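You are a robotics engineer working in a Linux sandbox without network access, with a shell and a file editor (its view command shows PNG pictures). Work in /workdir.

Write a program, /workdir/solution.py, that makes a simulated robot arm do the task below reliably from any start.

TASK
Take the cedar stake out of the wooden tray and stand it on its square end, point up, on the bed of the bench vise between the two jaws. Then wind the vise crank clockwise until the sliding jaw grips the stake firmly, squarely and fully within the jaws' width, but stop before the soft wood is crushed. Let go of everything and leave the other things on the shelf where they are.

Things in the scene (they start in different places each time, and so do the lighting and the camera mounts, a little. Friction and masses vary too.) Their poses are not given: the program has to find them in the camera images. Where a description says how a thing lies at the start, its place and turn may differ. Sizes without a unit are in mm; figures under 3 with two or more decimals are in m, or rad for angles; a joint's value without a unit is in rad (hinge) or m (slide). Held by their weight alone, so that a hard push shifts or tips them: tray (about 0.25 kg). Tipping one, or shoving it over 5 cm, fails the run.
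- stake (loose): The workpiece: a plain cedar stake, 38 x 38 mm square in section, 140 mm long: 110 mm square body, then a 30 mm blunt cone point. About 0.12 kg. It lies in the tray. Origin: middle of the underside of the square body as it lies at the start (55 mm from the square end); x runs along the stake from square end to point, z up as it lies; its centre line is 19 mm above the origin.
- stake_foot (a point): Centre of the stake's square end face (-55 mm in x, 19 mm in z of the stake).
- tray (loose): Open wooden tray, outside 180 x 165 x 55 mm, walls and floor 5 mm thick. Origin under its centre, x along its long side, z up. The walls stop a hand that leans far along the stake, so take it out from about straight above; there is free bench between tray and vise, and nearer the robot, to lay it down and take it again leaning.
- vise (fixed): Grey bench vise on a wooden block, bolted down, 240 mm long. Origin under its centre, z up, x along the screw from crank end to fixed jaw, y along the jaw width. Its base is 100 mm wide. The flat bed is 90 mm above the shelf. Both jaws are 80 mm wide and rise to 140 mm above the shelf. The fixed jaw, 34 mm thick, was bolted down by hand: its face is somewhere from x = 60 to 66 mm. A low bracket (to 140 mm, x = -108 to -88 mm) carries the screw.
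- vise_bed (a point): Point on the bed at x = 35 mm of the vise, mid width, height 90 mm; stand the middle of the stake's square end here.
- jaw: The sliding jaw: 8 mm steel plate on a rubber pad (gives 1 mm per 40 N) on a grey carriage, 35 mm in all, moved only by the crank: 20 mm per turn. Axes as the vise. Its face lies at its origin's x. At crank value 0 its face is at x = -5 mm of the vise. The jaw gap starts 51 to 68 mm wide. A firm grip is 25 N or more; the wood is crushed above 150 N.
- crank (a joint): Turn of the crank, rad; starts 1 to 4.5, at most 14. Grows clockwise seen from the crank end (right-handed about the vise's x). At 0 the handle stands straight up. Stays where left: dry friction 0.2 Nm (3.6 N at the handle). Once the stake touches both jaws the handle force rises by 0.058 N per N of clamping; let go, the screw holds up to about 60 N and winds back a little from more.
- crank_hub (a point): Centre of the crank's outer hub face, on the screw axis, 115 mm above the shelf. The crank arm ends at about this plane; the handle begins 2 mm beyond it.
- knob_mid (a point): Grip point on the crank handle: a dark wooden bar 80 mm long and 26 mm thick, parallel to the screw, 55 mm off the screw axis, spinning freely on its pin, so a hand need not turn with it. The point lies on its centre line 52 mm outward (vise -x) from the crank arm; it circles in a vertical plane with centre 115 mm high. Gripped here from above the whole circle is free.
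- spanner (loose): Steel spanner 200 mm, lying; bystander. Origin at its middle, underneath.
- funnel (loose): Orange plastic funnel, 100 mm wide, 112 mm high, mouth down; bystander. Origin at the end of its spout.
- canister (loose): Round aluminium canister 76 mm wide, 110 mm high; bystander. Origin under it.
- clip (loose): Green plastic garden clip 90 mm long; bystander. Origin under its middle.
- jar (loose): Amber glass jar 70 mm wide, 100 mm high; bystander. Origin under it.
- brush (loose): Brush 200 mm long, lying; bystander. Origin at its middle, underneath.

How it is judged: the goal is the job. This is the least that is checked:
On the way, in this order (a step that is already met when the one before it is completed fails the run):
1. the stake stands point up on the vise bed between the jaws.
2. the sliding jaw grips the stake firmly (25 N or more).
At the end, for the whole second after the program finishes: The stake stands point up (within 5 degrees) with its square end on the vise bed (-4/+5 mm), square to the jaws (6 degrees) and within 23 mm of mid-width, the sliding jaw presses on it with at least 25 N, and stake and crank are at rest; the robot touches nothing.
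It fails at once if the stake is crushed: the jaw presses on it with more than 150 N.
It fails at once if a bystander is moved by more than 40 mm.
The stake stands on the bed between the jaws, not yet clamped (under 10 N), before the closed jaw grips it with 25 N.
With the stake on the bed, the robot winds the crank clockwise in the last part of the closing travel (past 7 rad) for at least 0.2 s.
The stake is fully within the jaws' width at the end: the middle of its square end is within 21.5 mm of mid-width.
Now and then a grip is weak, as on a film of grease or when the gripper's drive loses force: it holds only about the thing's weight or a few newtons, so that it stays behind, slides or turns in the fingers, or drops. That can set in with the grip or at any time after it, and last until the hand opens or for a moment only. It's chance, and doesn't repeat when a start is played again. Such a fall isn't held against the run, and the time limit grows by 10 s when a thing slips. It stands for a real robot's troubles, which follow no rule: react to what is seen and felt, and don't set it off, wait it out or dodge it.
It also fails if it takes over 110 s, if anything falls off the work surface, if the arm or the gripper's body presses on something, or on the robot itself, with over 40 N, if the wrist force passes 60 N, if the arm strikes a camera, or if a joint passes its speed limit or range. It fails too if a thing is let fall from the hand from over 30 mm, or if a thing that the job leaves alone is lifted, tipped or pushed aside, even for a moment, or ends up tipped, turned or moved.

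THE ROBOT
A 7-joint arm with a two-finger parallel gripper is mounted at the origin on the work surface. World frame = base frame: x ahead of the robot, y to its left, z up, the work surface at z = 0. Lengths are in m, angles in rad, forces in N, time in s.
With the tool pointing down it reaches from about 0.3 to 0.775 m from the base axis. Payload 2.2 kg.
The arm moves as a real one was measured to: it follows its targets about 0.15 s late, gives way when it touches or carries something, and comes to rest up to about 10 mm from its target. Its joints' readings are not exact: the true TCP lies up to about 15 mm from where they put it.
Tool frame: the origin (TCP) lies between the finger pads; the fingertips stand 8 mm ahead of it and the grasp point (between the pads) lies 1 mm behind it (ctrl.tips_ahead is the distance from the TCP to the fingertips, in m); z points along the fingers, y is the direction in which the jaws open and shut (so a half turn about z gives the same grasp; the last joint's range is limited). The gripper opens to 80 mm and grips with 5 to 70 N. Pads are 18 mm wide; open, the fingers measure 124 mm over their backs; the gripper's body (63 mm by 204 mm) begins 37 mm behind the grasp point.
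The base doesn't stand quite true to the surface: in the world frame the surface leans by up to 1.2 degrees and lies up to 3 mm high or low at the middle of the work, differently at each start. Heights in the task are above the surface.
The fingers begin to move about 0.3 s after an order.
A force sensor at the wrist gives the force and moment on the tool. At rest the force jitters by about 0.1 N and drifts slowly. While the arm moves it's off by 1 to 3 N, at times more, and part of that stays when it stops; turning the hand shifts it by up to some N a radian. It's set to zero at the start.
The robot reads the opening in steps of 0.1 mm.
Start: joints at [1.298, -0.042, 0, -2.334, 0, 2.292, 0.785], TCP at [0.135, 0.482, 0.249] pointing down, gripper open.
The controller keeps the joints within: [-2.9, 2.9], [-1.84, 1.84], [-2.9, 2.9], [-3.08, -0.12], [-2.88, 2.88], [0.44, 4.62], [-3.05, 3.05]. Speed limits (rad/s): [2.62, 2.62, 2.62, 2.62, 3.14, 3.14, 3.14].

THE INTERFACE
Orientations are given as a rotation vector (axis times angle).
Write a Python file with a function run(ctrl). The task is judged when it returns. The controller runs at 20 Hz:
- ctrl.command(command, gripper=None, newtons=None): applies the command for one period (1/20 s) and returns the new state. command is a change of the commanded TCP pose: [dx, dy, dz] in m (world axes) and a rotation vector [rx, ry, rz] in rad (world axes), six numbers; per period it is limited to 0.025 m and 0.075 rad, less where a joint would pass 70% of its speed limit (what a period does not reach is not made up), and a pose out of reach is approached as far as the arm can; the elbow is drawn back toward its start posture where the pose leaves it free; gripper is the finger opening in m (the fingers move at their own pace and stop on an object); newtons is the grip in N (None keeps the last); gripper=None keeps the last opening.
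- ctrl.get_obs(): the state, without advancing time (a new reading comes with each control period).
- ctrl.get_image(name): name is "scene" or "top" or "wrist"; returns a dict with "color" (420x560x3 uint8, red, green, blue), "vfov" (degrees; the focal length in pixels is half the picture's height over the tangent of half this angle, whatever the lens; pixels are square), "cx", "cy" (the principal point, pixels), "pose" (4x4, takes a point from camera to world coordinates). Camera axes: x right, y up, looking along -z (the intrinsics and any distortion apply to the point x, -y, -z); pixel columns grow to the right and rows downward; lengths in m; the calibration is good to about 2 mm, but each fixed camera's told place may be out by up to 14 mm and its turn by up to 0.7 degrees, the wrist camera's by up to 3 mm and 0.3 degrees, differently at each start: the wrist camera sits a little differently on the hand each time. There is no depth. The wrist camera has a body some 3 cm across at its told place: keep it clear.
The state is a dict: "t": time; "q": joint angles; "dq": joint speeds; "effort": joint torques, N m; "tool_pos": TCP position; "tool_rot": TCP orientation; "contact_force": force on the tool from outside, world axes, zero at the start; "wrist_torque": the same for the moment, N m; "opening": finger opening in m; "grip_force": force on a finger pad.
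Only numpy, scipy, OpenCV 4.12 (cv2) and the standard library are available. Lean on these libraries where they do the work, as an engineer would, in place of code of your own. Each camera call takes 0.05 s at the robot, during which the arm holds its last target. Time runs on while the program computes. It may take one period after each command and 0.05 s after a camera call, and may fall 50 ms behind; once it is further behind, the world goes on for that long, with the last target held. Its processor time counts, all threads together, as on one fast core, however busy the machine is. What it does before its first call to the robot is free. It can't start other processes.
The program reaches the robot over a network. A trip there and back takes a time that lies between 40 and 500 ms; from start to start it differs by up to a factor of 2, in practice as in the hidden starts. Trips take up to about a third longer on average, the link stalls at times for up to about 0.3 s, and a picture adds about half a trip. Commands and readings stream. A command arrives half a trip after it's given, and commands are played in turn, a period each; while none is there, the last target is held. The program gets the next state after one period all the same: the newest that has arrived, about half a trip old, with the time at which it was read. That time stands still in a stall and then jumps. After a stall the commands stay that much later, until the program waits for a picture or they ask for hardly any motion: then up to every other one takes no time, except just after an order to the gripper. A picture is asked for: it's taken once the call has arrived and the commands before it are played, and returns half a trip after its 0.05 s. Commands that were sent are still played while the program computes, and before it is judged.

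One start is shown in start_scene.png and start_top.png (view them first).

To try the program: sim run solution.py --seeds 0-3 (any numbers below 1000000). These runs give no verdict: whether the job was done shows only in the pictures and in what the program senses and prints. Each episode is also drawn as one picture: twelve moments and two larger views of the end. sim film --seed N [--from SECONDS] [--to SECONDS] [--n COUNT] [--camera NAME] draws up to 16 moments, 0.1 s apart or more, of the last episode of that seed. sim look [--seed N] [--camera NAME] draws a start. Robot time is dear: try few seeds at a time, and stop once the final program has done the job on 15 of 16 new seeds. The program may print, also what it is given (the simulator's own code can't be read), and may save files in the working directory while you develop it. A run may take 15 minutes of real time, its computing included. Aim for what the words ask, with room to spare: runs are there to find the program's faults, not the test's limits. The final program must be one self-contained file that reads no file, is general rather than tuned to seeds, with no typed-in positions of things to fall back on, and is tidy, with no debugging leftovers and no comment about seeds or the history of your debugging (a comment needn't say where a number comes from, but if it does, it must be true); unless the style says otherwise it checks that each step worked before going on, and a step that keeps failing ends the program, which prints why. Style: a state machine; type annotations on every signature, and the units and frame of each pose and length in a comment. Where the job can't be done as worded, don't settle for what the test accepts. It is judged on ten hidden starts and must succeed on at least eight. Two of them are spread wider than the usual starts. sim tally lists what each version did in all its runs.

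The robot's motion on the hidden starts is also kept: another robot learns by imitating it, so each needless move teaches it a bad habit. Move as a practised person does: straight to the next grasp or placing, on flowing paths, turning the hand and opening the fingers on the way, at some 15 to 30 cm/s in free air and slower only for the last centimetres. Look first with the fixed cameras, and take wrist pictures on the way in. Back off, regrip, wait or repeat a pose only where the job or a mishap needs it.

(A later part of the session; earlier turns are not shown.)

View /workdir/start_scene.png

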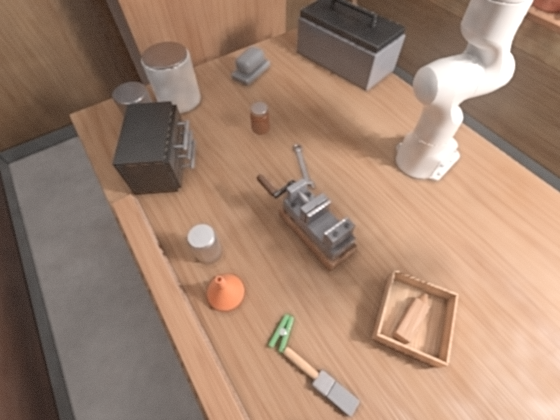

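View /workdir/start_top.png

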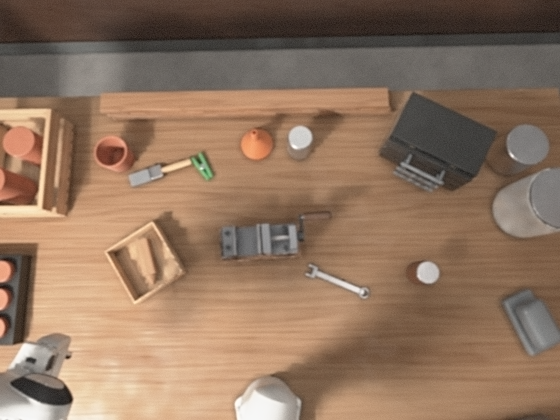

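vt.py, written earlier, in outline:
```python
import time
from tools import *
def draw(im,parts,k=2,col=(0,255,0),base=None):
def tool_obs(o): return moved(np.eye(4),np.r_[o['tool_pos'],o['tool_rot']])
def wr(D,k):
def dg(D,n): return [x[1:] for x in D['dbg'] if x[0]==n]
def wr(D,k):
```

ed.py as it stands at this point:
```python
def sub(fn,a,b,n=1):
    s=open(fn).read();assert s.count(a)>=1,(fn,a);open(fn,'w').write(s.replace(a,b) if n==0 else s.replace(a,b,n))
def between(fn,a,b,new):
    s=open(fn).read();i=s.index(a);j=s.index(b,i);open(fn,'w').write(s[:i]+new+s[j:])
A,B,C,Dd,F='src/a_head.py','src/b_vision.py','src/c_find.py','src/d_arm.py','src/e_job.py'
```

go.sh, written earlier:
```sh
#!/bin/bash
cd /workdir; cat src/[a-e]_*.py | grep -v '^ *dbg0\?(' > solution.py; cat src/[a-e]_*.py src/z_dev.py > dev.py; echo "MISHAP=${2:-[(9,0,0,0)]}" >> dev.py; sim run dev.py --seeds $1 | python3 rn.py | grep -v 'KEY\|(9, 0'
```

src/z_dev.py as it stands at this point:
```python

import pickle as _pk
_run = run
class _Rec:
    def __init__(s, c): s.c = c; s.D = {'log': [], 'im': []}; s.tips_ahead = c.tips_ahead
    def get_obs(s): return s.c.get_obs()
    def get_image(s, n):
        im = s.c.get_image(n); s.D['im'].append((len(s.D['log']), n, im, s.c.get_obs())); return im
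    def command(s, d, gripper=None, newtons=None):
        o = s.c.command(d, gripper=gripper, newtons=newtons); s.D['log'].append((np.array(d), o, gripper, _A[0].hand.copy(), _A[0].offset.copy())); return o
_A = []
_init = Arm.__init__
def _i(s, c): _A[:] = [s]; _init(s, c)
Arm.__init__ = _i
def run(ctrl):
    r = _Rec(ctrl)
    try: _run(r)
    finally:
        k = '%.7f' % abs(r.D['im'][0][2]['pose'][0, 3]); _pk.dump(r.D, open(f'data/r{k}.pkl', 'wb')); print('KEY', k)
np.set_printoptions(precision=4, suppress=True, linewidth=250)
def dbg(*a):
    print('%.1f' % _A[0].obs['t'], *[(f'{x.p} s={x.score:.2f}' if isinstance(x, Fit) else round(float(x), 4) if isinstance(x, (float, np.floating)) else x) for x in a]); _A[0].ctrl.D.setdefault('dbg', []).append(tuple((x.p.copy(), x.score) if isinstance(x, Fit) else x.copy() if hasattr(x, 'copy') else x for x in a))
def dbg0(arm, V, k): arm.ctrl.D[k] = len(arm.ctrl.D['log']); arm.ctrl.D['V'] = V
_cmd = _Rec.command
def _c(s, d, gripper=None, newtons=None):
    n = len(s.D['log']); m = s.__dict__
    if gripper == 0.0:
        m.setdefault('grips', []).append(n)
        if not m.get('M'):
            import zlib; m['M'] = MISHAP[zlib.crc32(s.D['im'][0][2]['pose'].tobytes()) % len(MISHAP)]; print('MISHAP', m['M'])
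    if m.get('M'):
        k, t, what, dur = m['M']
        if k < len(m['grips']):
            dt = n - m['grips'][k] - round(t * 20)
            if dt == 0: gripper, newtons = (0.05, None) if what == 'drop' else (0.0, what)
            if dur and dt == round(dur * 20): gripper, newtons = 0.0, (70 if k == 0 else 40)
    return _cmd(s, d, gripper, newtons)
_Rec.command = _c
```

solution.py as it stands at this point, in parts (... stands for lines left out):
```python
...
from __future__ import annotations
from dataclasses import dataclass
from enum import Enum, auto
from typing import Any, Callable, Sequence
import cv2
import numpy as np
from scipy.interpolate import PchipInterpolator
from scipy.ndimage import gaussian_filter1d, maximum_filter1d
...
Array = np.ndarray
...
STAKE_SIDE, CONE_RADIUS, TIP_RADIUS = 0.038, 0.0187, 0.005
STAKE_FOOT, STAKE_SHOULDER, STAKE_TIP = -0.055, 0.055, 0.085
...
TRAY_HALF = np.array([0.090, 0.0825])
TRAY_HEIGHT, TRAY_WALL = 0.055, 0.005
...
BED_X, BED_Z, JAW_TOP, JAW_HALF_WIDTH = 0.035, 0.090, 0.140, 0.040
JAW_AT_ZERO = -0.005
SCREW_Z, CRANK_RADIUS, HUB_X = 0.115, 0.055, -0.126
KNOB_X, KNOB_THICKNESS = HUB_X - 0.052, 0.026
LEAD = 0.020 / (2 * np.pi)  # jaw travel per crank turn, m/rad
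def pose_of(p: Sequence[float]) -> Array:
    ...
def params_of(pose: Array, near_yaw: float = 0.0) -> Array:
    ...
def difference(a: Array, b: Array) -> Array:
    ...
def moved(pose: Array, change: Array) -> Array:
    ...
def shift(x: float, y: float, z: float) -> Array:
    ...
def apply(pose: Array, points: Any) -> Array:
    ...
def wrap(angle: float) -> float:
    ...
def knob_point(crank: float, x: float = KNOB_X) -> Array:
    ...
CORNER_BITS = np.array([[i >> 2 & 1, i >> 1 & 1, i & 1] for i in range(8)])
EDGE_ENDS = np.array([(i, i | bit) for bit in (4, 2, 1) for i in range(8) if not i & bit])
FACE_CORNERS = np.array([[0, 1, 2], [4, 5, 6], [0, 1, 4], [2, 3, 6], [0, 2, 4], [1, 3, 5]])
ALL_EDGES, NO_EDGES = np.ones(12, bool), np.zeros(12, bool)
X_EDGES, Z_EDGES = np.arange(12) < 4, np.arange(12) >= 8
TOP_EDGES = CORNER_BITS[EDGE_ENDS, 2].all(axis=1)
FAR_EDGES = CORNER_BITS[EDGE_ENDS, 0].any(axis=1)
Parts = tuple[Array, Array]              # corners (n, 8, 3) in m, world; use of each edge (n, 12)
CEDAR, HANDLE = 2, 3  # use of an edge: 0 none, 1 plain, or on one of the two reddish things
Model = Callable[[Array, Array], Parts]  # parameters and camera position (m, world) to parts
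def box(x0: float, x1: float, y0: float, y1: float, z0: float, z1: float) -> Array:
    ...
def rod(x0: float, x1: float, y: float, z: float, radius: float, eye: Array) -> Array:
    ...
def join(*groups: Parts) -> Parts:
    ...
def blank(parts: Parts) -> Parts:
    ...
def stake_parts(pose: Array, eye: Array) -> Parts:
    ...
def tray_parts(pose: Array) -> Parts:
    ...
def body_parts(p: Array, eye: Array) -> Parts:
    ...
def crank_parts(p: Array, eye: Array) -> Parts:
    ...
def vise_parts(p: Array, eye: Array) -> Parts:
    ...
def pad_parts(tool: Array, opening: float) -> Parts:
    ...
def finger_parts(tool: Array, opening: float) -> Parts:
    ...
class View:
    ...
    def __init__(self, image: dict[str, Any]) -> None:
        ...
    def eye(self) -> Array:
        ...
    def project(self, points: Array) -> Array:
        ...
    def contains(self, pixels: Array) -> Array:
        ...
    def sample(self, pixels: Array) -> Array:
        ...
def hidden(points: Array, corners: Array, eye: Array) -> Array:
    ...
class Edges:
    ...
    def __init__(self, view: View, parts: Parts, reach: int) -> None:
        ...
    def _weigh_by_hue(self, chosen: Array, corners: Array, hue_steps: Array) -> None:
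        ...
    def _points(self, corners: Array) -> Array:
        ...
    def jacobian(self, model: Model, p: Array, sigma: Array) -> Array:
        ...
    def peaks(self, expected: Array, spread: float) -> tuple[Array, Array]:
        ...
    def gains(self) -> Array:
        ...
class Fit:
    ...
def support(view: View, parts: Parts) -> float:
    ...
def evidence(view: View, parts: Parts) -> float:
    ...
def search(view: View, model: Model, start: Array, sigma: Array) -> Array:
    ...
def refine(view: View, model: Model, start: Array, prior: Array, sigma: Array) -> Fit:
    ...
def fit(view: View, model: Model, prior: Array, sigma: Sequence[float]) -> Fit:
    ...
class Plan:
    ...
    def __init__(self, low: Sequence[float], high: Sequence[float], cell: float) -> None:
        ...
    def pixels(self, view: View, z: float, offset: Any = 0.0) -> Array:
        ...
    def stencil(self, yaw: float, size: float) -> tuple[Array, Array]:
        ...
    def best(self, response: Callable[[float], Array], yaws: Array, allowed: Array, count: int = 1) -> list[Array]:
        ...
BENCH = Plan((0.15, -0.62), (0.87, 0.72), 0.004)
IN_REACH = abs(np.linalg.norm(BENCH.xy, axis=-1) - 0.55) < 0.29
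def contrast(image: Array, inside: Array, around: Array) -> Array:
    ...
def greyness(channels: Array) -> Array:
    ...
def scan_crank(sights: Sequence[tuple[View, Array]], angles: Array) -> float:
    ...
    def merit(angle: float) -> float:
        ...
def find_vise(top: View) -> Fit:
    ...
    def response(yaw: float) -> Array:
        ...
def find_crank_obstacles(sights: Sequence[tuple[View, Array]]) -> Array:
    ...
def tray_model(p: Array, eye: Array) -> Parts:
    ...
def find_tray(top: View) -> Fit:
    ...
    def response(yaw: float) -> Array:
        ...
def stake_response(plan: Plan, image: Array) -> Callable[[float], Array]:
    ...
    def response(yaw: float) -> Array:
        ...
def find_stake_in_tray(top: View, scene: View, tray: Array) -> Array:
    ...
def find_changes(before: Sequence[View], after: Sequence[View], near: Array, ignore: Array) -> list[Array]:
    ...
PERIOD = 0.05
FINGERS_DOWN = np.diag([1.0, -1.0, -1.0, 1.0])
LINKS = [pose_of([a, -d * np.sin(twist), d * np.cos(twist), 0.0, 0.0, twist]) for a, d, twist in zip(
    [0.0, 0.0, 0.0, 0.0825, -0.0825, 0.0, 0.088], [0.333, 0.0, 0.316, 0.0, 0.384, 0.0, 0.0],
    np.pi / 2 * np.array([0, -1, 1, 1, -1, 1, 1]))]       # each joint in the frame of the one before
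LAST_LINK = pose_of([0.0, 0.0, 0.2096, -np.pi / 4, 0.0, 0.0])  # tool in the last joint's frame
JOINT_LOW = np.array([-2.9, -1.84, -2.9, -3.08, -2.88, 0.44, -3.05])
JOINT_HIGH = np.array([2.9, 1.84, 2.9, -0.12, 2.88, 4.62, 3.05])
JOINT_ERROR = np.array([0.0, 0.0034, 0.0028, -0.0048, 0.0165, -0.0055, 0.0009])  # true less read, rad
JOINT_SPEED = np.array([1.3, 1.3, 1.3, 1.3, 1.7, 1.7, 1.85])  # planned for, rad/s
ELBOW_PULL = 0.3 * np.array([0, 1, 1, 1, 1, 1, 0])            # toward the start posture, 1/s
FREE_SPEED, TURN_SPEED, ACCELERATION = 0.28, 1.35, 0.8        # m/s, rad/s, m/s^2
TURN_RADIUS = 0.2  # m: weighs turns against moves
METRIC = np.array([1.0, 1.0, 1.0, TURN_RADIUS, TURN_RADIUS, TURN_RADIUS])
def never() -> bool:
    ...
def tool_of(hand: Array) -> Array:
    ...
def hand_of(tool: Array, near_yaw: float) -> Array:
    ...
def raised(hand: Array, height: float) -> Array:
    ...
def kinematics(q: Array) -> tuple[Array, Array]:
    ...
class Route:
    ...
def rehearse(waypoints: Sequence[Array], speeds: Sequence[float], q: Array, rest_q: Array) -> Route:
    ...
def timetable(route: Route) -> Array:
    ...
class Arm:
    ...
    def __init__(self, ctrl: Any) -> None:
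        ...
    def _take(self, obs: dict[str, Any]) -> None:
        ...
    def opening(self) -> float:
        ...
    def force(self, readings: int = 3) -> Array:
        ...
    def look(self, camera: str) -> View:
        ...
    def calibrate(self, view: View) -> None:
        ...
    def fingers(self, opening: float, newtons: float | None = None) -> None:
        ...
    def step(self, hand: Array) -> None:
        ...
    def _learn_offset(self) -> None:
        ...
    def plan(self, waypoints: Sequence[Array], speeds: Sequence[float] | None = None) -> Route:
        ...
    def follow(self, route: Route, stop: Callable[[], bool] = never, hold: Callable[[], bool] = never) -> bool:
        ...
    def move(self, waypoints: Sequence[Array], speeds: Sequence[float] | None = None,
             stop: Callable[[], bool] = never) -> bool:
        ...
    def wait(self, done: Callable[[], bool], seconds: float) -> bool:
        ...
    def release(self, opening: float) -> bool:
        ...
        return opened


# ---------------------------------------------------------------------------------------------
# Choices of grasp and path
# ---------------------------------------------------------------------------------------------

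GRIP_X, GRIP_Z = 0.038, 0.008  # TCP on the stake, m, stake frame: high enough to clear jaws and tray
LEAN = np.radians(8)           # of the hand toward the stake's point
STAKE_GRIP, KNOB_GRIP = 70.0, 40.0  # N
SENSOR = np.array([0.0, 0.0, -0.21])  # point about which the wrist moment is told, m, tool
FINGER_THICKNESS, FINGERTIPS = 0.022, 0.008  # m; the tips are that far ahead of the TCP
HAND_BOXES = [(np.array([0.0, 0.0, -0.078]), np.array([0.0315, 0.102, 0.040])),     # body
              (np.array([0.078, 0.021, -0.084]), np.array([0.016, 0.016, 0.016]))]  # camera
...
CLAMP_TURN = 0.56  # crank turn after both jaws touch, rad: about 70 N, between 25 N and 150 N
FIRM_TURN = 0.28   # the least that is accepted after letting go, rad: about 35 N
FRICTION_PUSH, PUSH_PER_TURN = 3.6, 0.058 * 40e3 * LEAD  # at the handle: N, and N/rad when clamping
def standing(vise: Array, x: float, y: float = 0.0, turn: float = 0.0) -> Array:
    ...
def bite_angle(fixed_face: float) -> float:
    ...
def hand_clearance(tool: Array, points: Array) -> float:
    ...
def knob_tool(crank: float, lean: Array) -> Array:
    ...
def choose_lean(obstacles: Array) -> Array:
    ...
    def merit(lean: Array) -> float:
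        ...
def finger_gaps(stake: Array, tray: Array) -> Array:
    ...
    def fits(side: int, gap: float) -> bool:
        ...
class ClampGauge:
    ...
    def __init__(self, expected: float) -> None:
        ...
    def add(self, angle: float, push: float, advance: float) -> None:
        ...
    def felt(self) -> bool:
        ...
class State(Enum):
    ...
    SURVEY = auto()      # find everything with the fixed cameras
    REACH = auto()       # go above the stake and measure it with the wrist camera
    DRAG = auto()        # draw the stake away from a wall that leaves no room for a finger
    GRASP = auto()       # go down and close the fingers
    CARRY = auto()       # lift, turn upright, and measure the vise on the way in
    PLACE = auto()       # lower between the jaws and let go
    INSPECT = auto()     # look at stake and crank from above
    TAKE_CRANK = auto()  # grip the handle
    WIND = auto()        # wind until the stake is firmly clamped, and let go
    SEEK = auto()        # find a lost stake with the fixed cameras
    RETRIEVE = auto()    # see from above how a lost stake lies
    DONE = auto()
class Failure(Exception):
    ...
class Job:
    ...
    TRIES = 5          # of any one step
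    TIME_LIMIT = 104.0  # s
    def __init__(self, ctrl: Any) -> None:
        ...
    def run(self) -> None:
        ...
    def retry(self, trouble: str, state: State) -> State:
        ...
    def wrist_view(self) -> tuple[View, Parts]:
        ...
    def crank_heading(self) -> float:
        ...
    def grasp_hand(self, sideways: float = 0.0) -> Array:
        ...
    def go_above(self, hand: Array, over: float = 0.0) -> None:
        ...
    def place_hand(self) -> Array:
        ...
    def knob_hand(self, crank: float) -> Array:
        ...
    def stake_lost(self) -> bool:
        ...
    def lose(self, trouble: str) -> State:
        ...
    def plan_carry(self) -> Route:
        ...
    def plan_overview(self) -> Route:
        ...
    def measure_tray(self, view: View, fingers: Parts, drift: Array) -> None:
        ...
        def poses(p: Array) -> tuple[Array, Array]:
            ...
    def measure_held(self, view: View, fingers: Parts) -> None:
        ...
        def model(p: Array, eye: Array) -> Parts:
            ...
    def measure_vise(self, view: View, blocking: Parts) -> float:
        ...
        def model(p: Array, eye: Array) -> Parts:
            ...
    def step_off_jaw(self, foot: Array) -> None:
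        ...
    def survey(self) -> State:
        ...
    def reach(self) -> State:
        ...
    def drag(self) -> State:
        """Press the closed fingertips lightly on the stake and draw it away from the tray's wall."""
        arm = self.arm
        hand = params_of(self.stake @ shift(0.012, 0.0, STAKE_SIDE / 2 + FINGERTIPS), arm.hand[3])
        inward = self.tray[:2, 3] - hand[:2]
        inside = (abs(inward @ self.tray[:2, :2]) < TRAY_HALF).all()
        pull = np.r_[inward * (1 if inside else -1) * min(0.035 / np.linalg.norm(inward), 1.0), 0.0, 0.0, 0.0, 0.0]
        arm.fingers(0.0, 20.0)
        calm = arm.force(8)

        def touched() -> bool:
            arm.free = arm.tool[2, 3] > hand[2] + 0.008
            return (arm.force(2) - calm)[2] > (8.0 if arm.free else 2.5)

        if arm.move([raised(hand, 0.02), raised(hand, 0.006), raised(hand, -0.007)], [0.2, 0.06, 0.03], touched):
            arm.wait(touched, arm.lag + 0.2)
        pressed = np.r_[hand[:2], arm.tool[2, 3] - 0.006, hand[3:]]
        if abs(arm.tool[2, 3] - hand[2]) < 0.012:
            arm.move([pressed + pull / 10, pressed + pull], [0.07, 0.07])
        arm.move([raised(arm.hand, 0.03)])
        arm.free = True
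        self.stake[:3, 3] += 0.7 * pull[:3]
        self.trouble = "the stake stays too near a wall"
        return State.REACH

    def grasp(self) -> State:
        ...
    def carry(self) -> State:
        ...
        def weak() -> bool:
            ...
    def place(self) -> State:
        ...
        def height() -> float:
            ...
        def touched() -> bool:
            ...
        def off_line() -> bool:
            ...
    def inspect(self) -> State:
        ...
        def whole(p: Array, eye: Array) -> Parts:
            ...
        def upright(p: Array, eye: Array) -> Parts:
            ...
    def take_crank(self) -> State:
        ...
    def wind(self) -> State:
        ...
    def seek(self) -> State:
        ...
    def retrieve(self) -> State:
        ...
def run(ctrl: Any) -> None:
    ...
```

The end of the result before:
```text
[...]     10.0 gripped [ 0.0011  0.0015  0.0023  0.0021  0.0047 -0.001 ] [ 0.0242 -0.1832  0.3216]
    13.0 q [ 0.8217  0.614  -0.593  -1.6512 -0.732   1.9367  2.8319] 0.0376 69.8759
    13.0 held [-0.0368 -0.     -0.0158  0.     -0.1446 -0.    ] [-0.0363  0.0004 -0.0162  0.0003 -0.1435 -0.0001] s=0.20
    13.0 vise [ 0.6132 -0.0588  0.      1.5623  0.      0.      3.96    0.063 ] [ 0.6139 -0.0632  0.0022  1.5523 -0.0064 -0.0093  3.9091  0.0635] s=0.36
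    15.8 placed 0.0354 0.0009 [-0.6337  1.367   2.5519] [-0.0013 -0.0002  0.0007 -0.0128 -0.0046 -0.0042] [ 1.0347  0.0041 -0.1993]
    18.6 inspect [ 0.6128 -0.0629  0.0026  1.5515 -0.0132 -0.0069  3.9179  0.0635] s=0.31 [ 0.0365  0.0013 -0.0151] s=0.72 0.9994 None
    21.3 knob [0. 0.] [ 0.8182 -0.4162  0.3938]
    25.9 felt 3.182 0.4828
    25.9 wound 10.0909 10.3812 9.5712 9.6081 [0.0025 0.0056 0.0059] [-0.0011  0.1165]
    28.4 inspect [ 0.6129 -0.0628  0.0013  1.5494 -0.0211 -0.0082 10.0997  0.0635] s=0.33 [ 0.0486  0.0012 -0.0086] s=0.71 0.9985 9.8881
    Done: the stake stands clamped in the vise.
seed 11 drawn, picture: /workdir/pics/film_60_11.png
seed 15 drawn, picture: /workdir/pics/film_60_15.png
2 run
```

```bash
cd /workdir && cat > t28.py <<'E'
from vt import *
import sys
S=[]
for s in sys.argv[3:]:
    D=load('r_'+s);L=[l for l in D['log'] if float(sys.argv[1])<l[1]['t']<float(sys.argv[2])];t=np.array([l[1]['t'] for l in L]);g=lambda k:np.array([l[1][k] for l in L])
    P=np.array([moved(tool_obs(l[1]),kinematics(l[1]['q'])[1]@JOINT_ERROR)[:3,3] for l in L]);H=np.array([l[3][:3] for l in L])
    S+=[('tool, wanted mm',t,np.c_[P-H[0]*[1,1,0],H-H[0]*[1,1,0]]*1e3),('F',t,g('contact_force')),('open',t,np.c_[g('opening')*1e3,g('grip_force')])]
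plot(S,'m.png',H=230)
E
python3 t28.py 3.6 8 11 15; sim tally | tail -3
```

View /workdir/m.png

```text
version 11, dev.py: 4 runs, on seeds 8-11; peak wrist force 38 N, highest fall 0 mm, largest shift of a thing to be left alone 46 mm
version 12, dev.py: 2 runs, on seeds 11,15; peak wrist force 17 N, highest fall 1 mm, largest shift of a thing to be left alone 2 mm
The program as it stands hasn't run.
```

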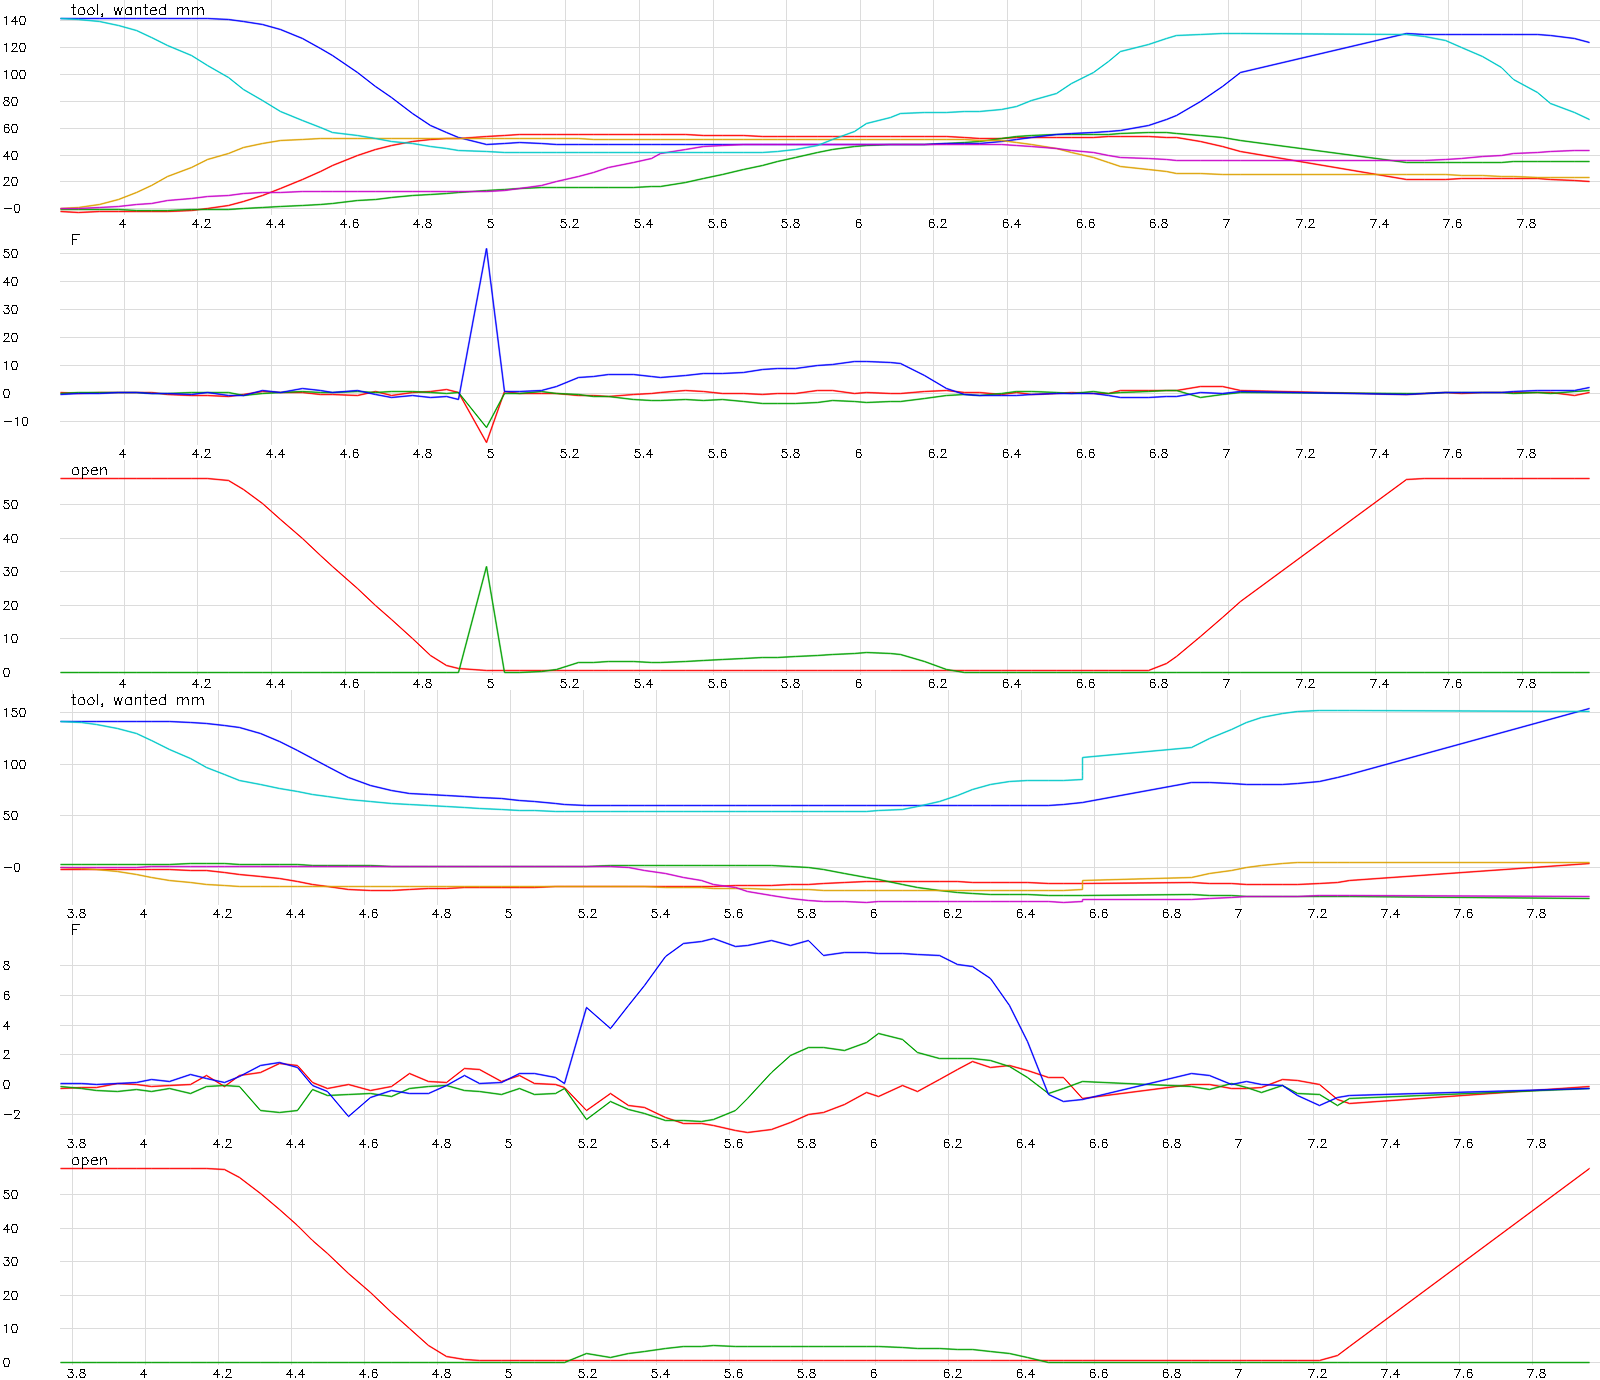

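```bash
cd /workdir && cat > t29.py <<'E'
from vt import *
O=[]
for s in list(range(12))+[15]:
    D=load(f'r_{s}');im,v,tool,fp=wr(D,1);top=View(D['im'][1][2]);T=find_tray(top).p
    a,(b,_),*_=dg(D,'stake')[0];m=lambda p,e:join(stake_parts(pose_of(p),e),fp)
    h0,(h1,_)=dg(D,'held')[0]
    f1=fit(v,m,a,[.013,.013,.008,.07,0,0]);f2=fit(v,m,f1.p,[.005,.005,.006,.02,0,0])
    ray=np.r_[(v.eye-f1.p[:3])/(v.eye-f1.p[:3])[2],0,0,0]
    f3=max((fit(v,m,f1.p+ray*d,[.002,.002,.003,.015,.015,.015]) for d in (-.008,0,.008)),key=lambda f:f.score)
    def poses(p):return pose_of(p), pose_of(p) @ pose_of([p[6], p[7], TRAY_WALL + STAKE_SIDE / 2, p[8], 0.0, 0.0])
    mm=lambda p, eye: join(tray_parts(poses(p)[0]), stake_parts(poses(p)[1], eye), fp)
    out=[]
    for f in (f1,f2,f3):
        tr=fit(v,lambda p,e:join(tray_model(p,e),fp),T+np.r_[(f.p-a)[:3],0,0,0],[0.005, 0.005, 0.004, 0.03, 0.01, 0.01])
        ins=params_of(np.linalg.inv(pose_of(tr.p))@pose_of(f.p))[[0,1,3]]
        bo=fit(v,mm,np.r_[tr.p,ins],[0.001, 0.001, 0.001, 0.005, 0.005, 0.005, 0.002, 0.002, 0.02])
        out.append('%5.1f %.2f > %5.1f %.2f |'%(f.p[2]*1e3,f.score,poses(bo.p)[1][2,3]*1e3,bo.score))
    print(s,*out,'held dz %.1f'%((h1-h0)[2]*1e3))
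    if s in(5,9,11):O.append(draw(im,mm(bo.p,v.eye),2))
cv2.imwrite('m.png',grid(O,2))
E
python3 t29.py
```

View /workdir/m.png

```text
0  35.9 0.28 >  36.5 0.35 |  35.9 0.28 >  36.5 0.34 |  35.4 0.29 >  36.5 0.34 | held dz 1.2
1  26.8 0.49 >  27.3 0.37 |  26.5 0.49 >  27.4 0.37 |  25.3 0.50 >  27.4 0.37 | held dz 1.5
2  30.5 0.41 >  31.4 0.36 |  30.6 0.41 >  31.2 0.36 |  30.1 0.41 >  31.3 0.36 | held dz 1.9
3  26.0 0.38 >  26.8 0.35 |  26.0 0.38 >  26.8 0.35 |  27.7 0.47 >  26.8 0.37 | held dz 2.6
4  23.5 0.40 >  25.1 0.34 |  23.5 0.40 >  25.1 0.34 |  23.7 0.41 >  25.5 0.34 | held dz 4.4
5  30.8 0.43 >  31.4 0.37 |  30.8 0.43 >  26.7 0.32 |  29.7 0.44 >  26.7 0.33 | held dz 6.7
6  31.9 0.41 >  32.9 0.37 |  32.3 0.41 >  32.9 0.37 |  31.6 0.41 >  32.9 0.37 | held dz 2.3
7  33.3 0.32 >  33.9 0.34 |  32.8 0.33 >  33.9 0.34 |  32.8 0.41 >  33.9 0.35 | held dz 1.6
8  24.9 0.25 >  25.8 0.26 |  26.0 0.25 >  30.5 0.27 |  22.3 0.28 >  25.7 0.31 | held dz -0.1
9  23.2 0.25 >  18.9 0.28 |  23.3 0.25 >  23.3 0.32 |  21.8 0.27 >  23.3 0.32 | held dz 5.1
10  29.0 0.50 >  29.4 0.39 |  29.1 0.50 >  29.4 0.39 |  28.0 0.51 >  29.7 0.35 | held dz 0.7
11  11.5 0.32 >  12.4 0.32 |  11.2 0.32 >  12.1 0.32 |  11.8 0.33 >  17.3 0.33 | held dz 3.4
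15  33.7 0.44 >  34.0 0.34 |  33.9 0.44 >  34.0 0.34 |  33.8 0.44 >  34.0 0.34 | held dz -0.4
```

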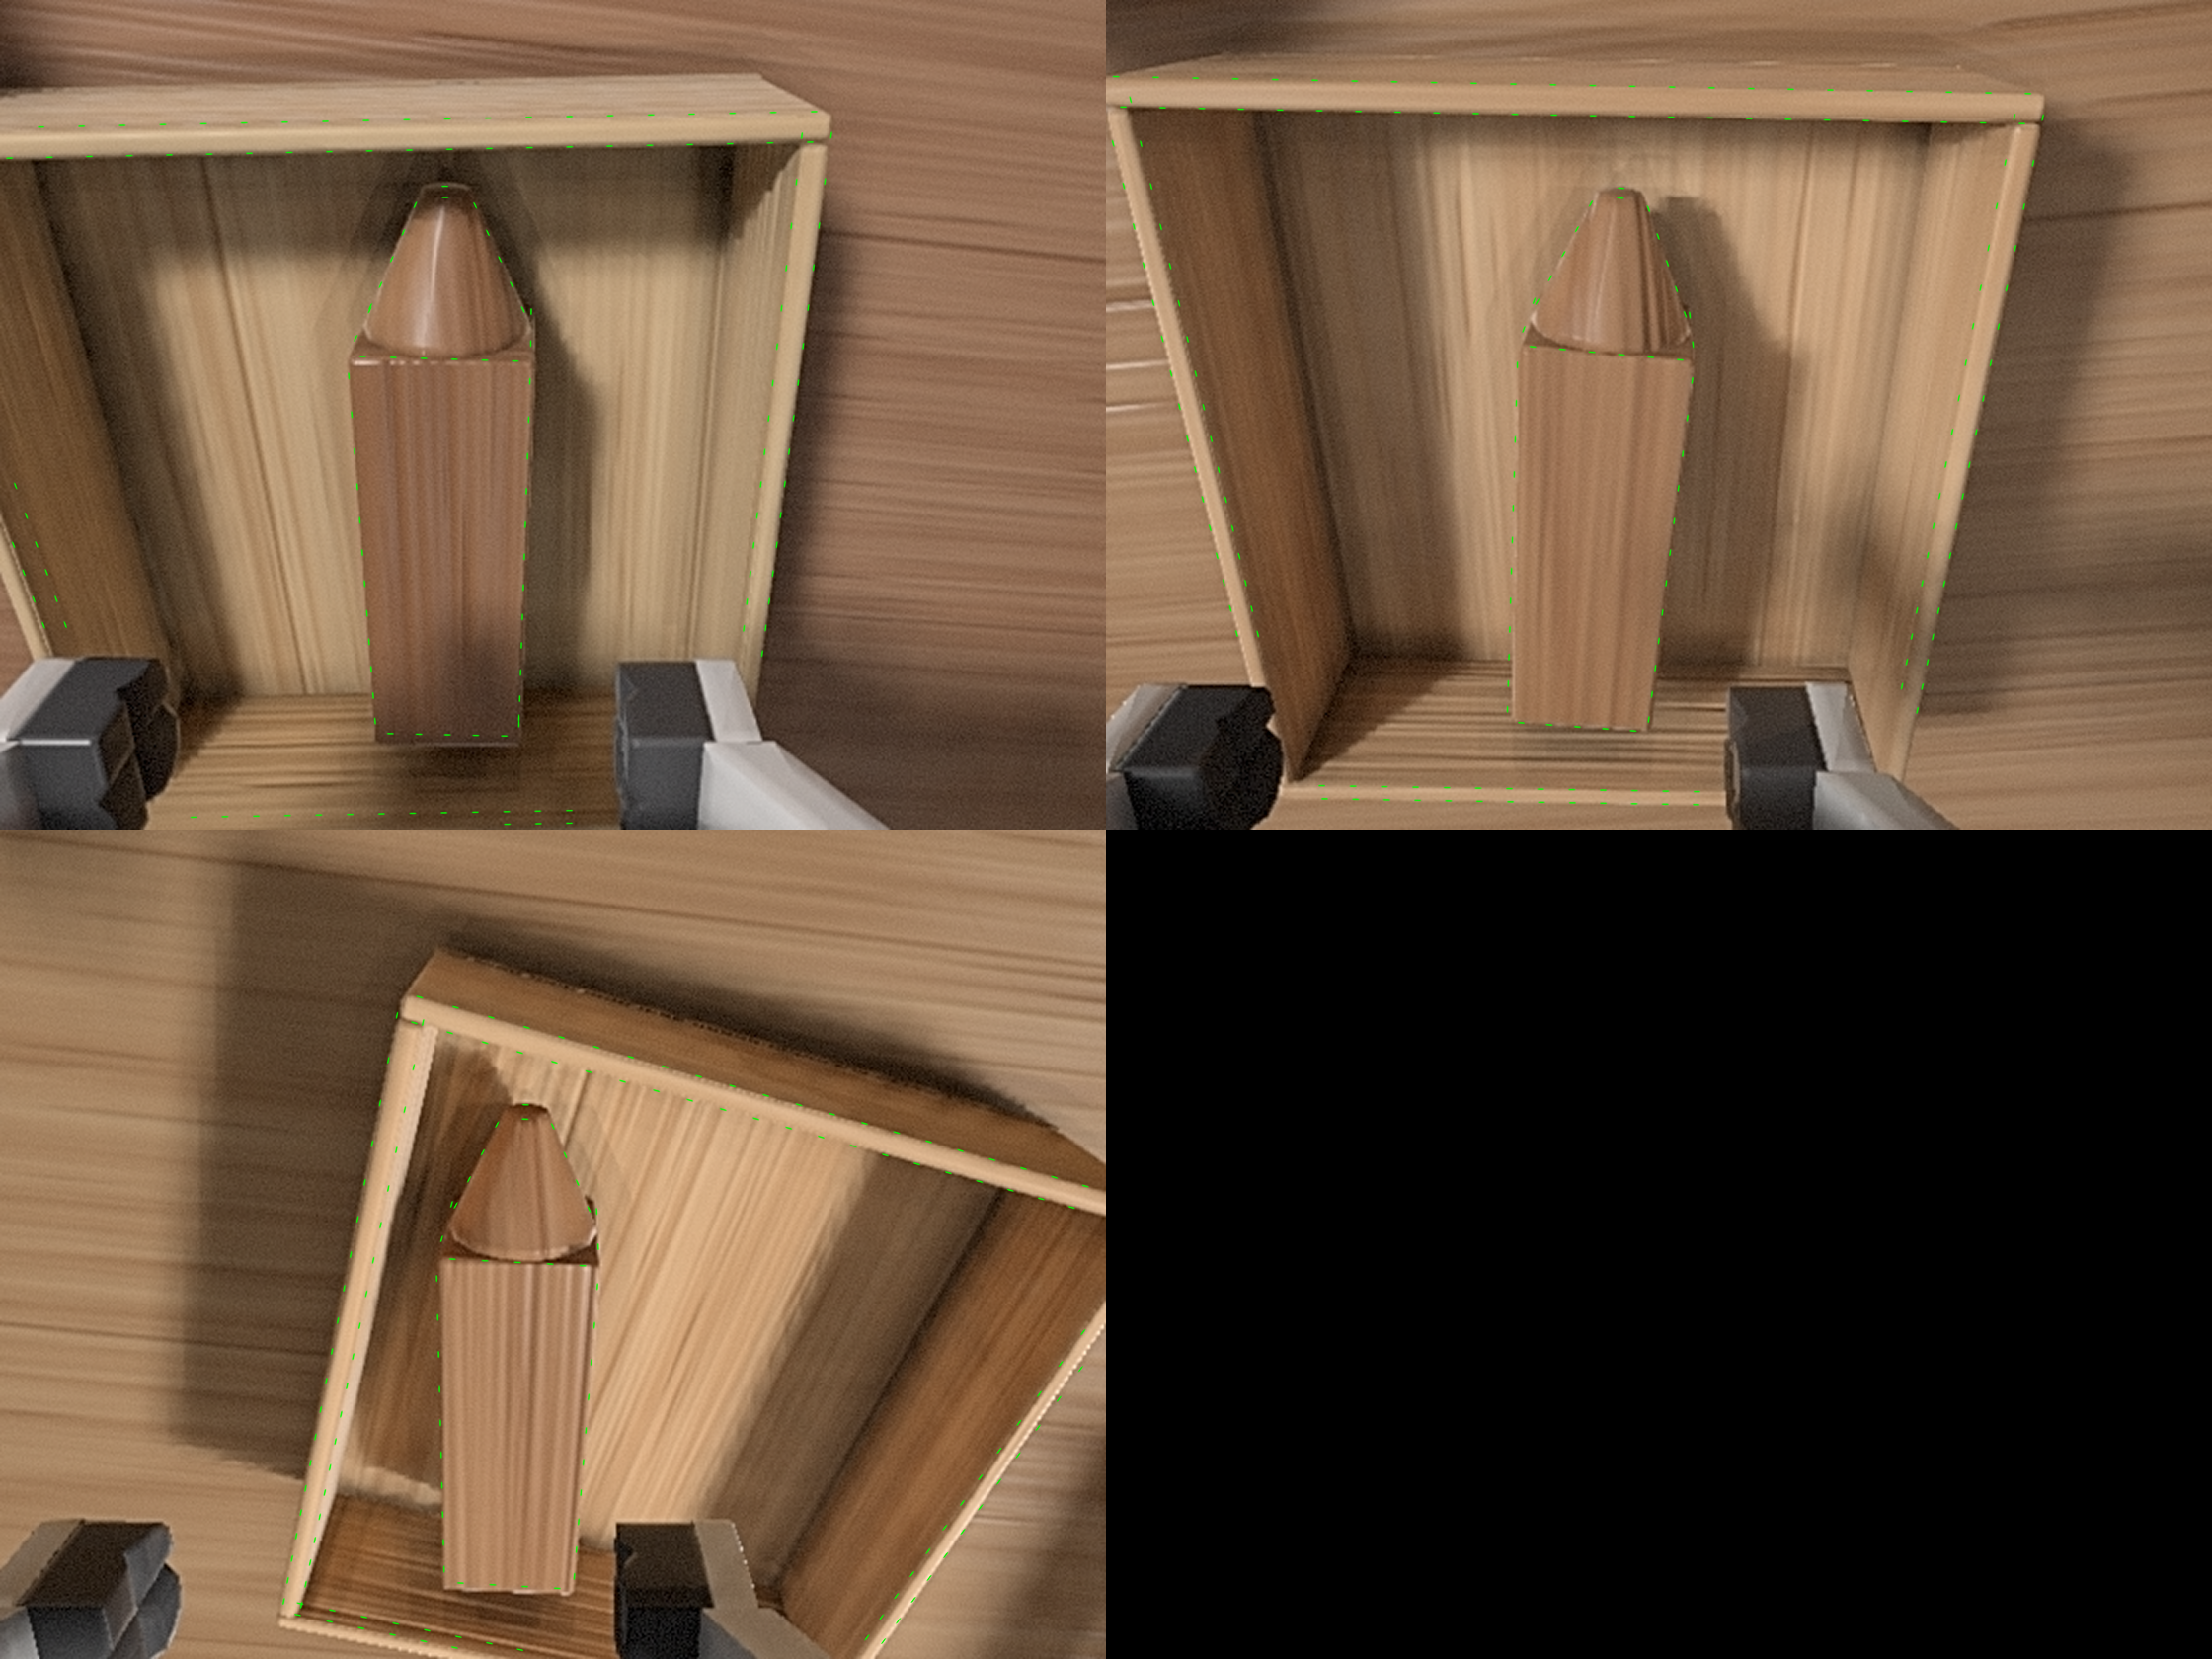

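```bash
cd /workdir && cat > t29.py <<'E'
from vt import *
O=[]
for s in list(range(12))+[15]:
    D=load(f'r_{s}');im,v,tool,fp=wr(D,1);top=View(D['im'][1][2]);T=find_tray(top).p
    a,(b,_),*_=dg(D,'stake')[0];m=lambda p,e:join(stake_parts(pose_of(p),e),fp)
    f=fit(v,m,a,[.013,.013,.008,.07,0,0])
    ray=(v.eye-f.p[:3])/(v.eye-f.p[:3])[2]
    def poses(p):return pose_of(p), pose_of(p) @ pose_of([p[6], p[7], TRAY_WALL + STAKE_SIDE / 2, p[8], 0.0, 0.0])
    mm=lambda p, eye: join(tray_parts(poses(p)[0]), stake_parts(poses(p)[1], eye), fp)
    out=[];t=time.time();R=[]
    tr=fit(v,lambda p,e:join(tray_model(p,e),fp),T+np.r_[(f.p-a)[:3],0,0,0],[0.005, 0.005, 0.004, 0.03, 0.01, 0.01])
    ins=params_of(np.linalg.inv(pose_of(tr.p))@pose_of(f.p))[[0,1,3]];t=time.time()
    for d in (-.005,0,.005,.01):
        bo=fit(v,mm,np.r_[tr.p[:3]+ray*d,tr.p[3],0,0,ins],[0.002, 0.002, 0.0015, 0.008, 0.01, 0.01, 0.002, 0.002, 0.02]);R.append(bo)
        out.append('%5.1f %.3f |'%(poses(bo.p)[1][2,3]*1e3,bo.score))
    bo=max(R,key=lambda f:f.score)
    print(s,*out,'best %.1f'%(poses(bo.p)[1][2,3]*1e3),np.degrees(bo.p[4:6]).round(1),round(time.time()-t,2))
    if s in(5,8,9,11):O.append(draw(im,mm(bo.p,v.eye),2))
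cv2.imwrite('m.png',grid(O,2))
E
python3 t29.py
```

```text
0  32.2 0.320 |  36.5 0.343 |  36.6 0.345 |  45.4 0.205 | best 36.6 [-0.2  0.8] 0.11
1  23.1 0.323 |  27.3 0.368 |  27.5 0.367 |  31.5 0.308 | best 27.3 [-0.7  0.1] 0.1
2  31.0 0.359 |  30.8 0.337 |  31.6 0.358 |  36.5 0.255 | best 31.0 [0.1 0.3] 0.09
3  23.6 0.316 |  26.8 0.352 |  31.2 0.326 |  33.3 0.295 | best 26.8 [ 1.1 -1.1] 0.1
4  21.5 0.320 |  25.3 0.337 |  26.1 0.342 |  31.0 0.266 | best 26.1 [ 0.7 -0.4] 0.1
5  29.4 0.358 |  31.4 0.375 |  31.6 0.375 |  40.7 0.243 | best 31.4 [-0.1  0.3] 0.08
6  29.4 0.328 |  32.9 0.372 |  33.0 0.371 |  39.8 0.258 | best 32.9 [0.4 0.3] 0.1
7  29.4 0.322 |  33.9 0.338 |  33.9 0.348 |  38.4 0.242 | best 33.9 [ 0.2 -1. ] 0.1
8  20.5 0.243 |  25.8 0.258 |  30.5 0.270 |  32.6 0.240 | best 30.5 [-0.  -0.2] 0.1
9  18.5 0.275 |  18.9 0.276 |  23.3 0.310 |  28.4 0.264 | best 23.3 [-0.5  0.3] 0.1
10  27.6 0.384 |  29.3 0.391 |  29.6 0.384 |  35.0 0.330 | best 29.3 [-0.5  0. ] 0.1
11   8.6 0.291 |  12.1 0.325 |  16.1 0.302 |  20.9 0.264 | best 12.1 [0.3 0.2] 0.09
15  29.6 0.284 |  34.0 0.343 |  37.8 0.309 |  37.1 0.294 | best 34.0 [-0.2 -0.9] 0.11
```

```bash
cd /workdir && python3 - <<'E'
from ed import *
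sub(F,"GRIP_X, GRIP_Z = 0.038, 0.008","GRIP_X, GRIP_Z = 0.038, 0.009")
sub(F,"[raised(hand, 0.02), raised(hand, 0.006), raised(hand, -0.007)], [0.2, 0.06, 0.03]","[raised(hand, 0.03), raised(hand, 0.012), raised(hand, -0.008)], [0.2, 0.08, 0.035]")
sub(F,"arm.tool[2, 3] - 0.006, hand","arm.tool[2, 3] - 0.005, hand")
sub(F,'''            arm.free = arm.tool[2, 3] > hand[2] + 0.008
            return (arm.force(2) - calm)[2] > (8.0 if arm.free else 2.5)''','''            arm.free = arm.tool[2, 3] > hand[2] + 0.012
            return (arm.force(2) - calm)[2] > (8.0 if arm.free else 2.5)''')
sub('src/z_dev.py',"(0.0, what)","(0.0, abs(what))")
sub('src/z_dev.py',"    return _cmd(s, d, gripper, newtons)","""    o = _cmd(s, d, gripper, newtons)
    if m.get('M') and m['M'][2] != 'drop' and m['M'][2] < 0 and o['grip_force'] > 1: o = {**o, 'grip_force': 70.0}
    return o""")
E
./go.sh 12 "[(0,0.9,-5,0)]"; ./go.sh 13 "[(0,1.3,'drop',.35)]"; ./go.sh 14 "[(0,2.2,'drop',.35)]"
```

```text
seed 12: ran (26.32 s, 0.7 s of it while the program computed)
  peaks (forces smoothed over 0.04 s; joint_speed as a share of its limit): {'wrist_N': 14.65, 'joint_speed': 0.52}
  printed:
    3.8 pads [-0.0009 -0.0003  0.0011] s=0.40
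    3.8 stake [0.4292 0.2064 0.024  0.1047 0.     0.    ] [0.4322 0.1982 0.0218 0.0574 0.     0.    ] s=0.44
    3.8 gaps [0.01 0.01]
    MISHAP (0, 0.9, -5, 0)
    5.3 carry 3.8965 [ 0.7628  0.5818 -0.6839 -1.7571 -0.7614  1.9768  2.8485]
    5.9 gripped [ 0.0017  0.0024 -0.      0.0102  0.0045 -0.0161] [-0.1044  0.1419  0.2244]
    8.8 q [ 0.6281  0.5285 -0.5203 -1.7494 -0.8352  1.9492  2.8809] 0.038 4.9992
    8.8 held [-0.038  -0.     -0.0147  0.     -0.1484 -0.    ] [-0.0403 -0.0004 -0.0074 -0.     -0.1514  0.0007] s=0.37
    8.8 vise [ 0.5813 -0.1551  0.      1.452   0.      0.      2.76    0.063 ] [ 0.5856 -0.1661  0.0077  1.445   0.0085 -0.015   2.768   0.0649] s=0.40
    11.7 placed 0.035 -0.0017 [-0.8756  0.7846  2.5148] [-0.0014 -0.0002 -0.0018 -0.0062 -0.0015 -0.0013] [ 1.3629 -0.1618 -0.0451]
    14.5 inspect [ 0.5843 -0.1674  0.0064  1.4456  0.0064 -0.0172  2.6993  0.0649] s=0.36 [ 0.0244 -0.0008 -0.0144] s=0.69 1.0 None
    17.2 knob [24. 16.] [-1.1666  0.7805 -0.1612]
    22.5 felt 3.8814 0.4977
    22.5 wound 10.5058 10.821 10.0138 10.0081 [0.0026 0.0066 0.0048] [-0.0013  0.1153]
    24.9 inspect [ 0.5846 -0.1683  0.0059  1.442   0.0083 -0.0196 10.4938  0.0649] s=0.34 [ 0.0471 -0.0009 -0.0224] s=0.78 1.0 10.2881
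    Done: the stake stands clamped in the vise.
seed 12 drawn, picture: /workdir/pics/film_61_12.png
1 run
seed 13: ran (14.2 s, 0.62 s of it while the program computed)
  peaks (forces smoothed over 0.04 s; joint_speed as a share of its limit): {'wrist_N': 3.75, 'joint_speed': 0.59}
  printed:
    3.2 pads [-0.0005 -0.0017  0.0014] s=0.37
    3.2 stake [0.4706 0.369  0.024  0.6283 0.     0.    ] [0.4572 0.3508 0.0289 0.68   0.     0.    ] s=0.39
    3.2 gaps [0.01 0.01]
    MISHAP (0, 1.3, 'drop', 0.35)
    4.7 carry 4.4925 [ 1.1295  0.5131 -0.7585 -1.8734 -0.7033  1.8765  2.9317]
    5.2 gripped [0.0006 0.0006 0.0004 0.001  0.0011 0.0021] [0.346  0.4956 0.0521]
    7.0 s: the grip on the stake failed
    10.0 seek [0.5601 0.3366 0.019  3.4907 0.     0.    ] [0.4161 0.3006 0.019  1.2217 0.     0.    ] [0.4916 0.3495 0.024  6.0737 0.     0.    ]
    12.8 retrieve [0.5601 0.3366 0.019  3.4907 0.     0.    ]
    Stopped: lost
seed 13 drawn, picture: /workdir/pics/film_62_13.png
1 run
seed 14: ran (19.43 s, 0.77 s of it while the program computed)
  peaks (forces smoothed over 0.04 s; joint_speed as a share of its limit): {'wrist_N': 3.63, 'joint_speed': 0.5}
  printed:
    4.0 pads [ 0.0014 -0.0013  0.0001] s=0.37
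    4.0 stake [ 0.5422  0.2565  0.024  -0.5236  0.      0.    ] [ 0.5479  0.2462  0.022  -0.6121  0.      0.    ] s=0.41
    4.0 gaps [0.01 0.01]
    MISHAP (0, 2.2, 'drop', 0.35)
    5.3 carry 3.5288 [ 1.0581  0.4194 -0.5953 -1.9197 -0.7817  1.8     3.0144]
    6.0 gripped [ 0.0015  0.0018  0.0009  0.0105  0.0042 -0.006 ] [-0.1955  0.0778 -0.0648]
    8.4 q [ 1.0138  0.4059 -0.5512 -1.9089 -0.7886  1.7949  3.0185] 0.0496 0.0
    8.4 held [-0.0362 -0.     -0.0156  0.     -0.1543 -0.    ] [-0.0357 -0.0011 -0.0182 -0.0004 -0.1537  0.0001] s=0.08
    8.4 vise [0.5053 0.0093 0.     1.5788 0.     0.     3.72   0.063 ] [ 0.5098 -0.0057  0.0028  1.5675  0.0128 -0.0158  3.7675  0.0616] s=0.37
    8.6 placed 0.0343 0.0778 [ 0.2863 -1.0215  0.3057] [0.0455 0.0895 0.0758 0.3973 0.0474 0.1705] [1.2763 0.1885 0.0097]
    9.5 s: the stake slipped out of the fingers at the vise
    11.5 inspect [ 0.5084 -0.0055  0.001   1.5626  0.0045 -0.0142  3.7426  0.0616] s=0.34 [0.0299 0.0163 0.0016] s=0.19 0.0615 None
    11.5 s: the stake does not stand between the jaws
    15.3 seek [0.4035 0.1256 0.019  2.9671 0.     0.    ] [0.4595 0.1496 0.019  3.4907 0.     0.    ] [0.6031 0.2843 0.024  2.8274 0.     0.    ]
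    18.1 retrieve [0.4035 0.1256 0.019  2.9671 0.     0.    ]
    Stopped: lost
seed 14 drawn, picture: /workdir/pics/film_63_14.png
1 run
```

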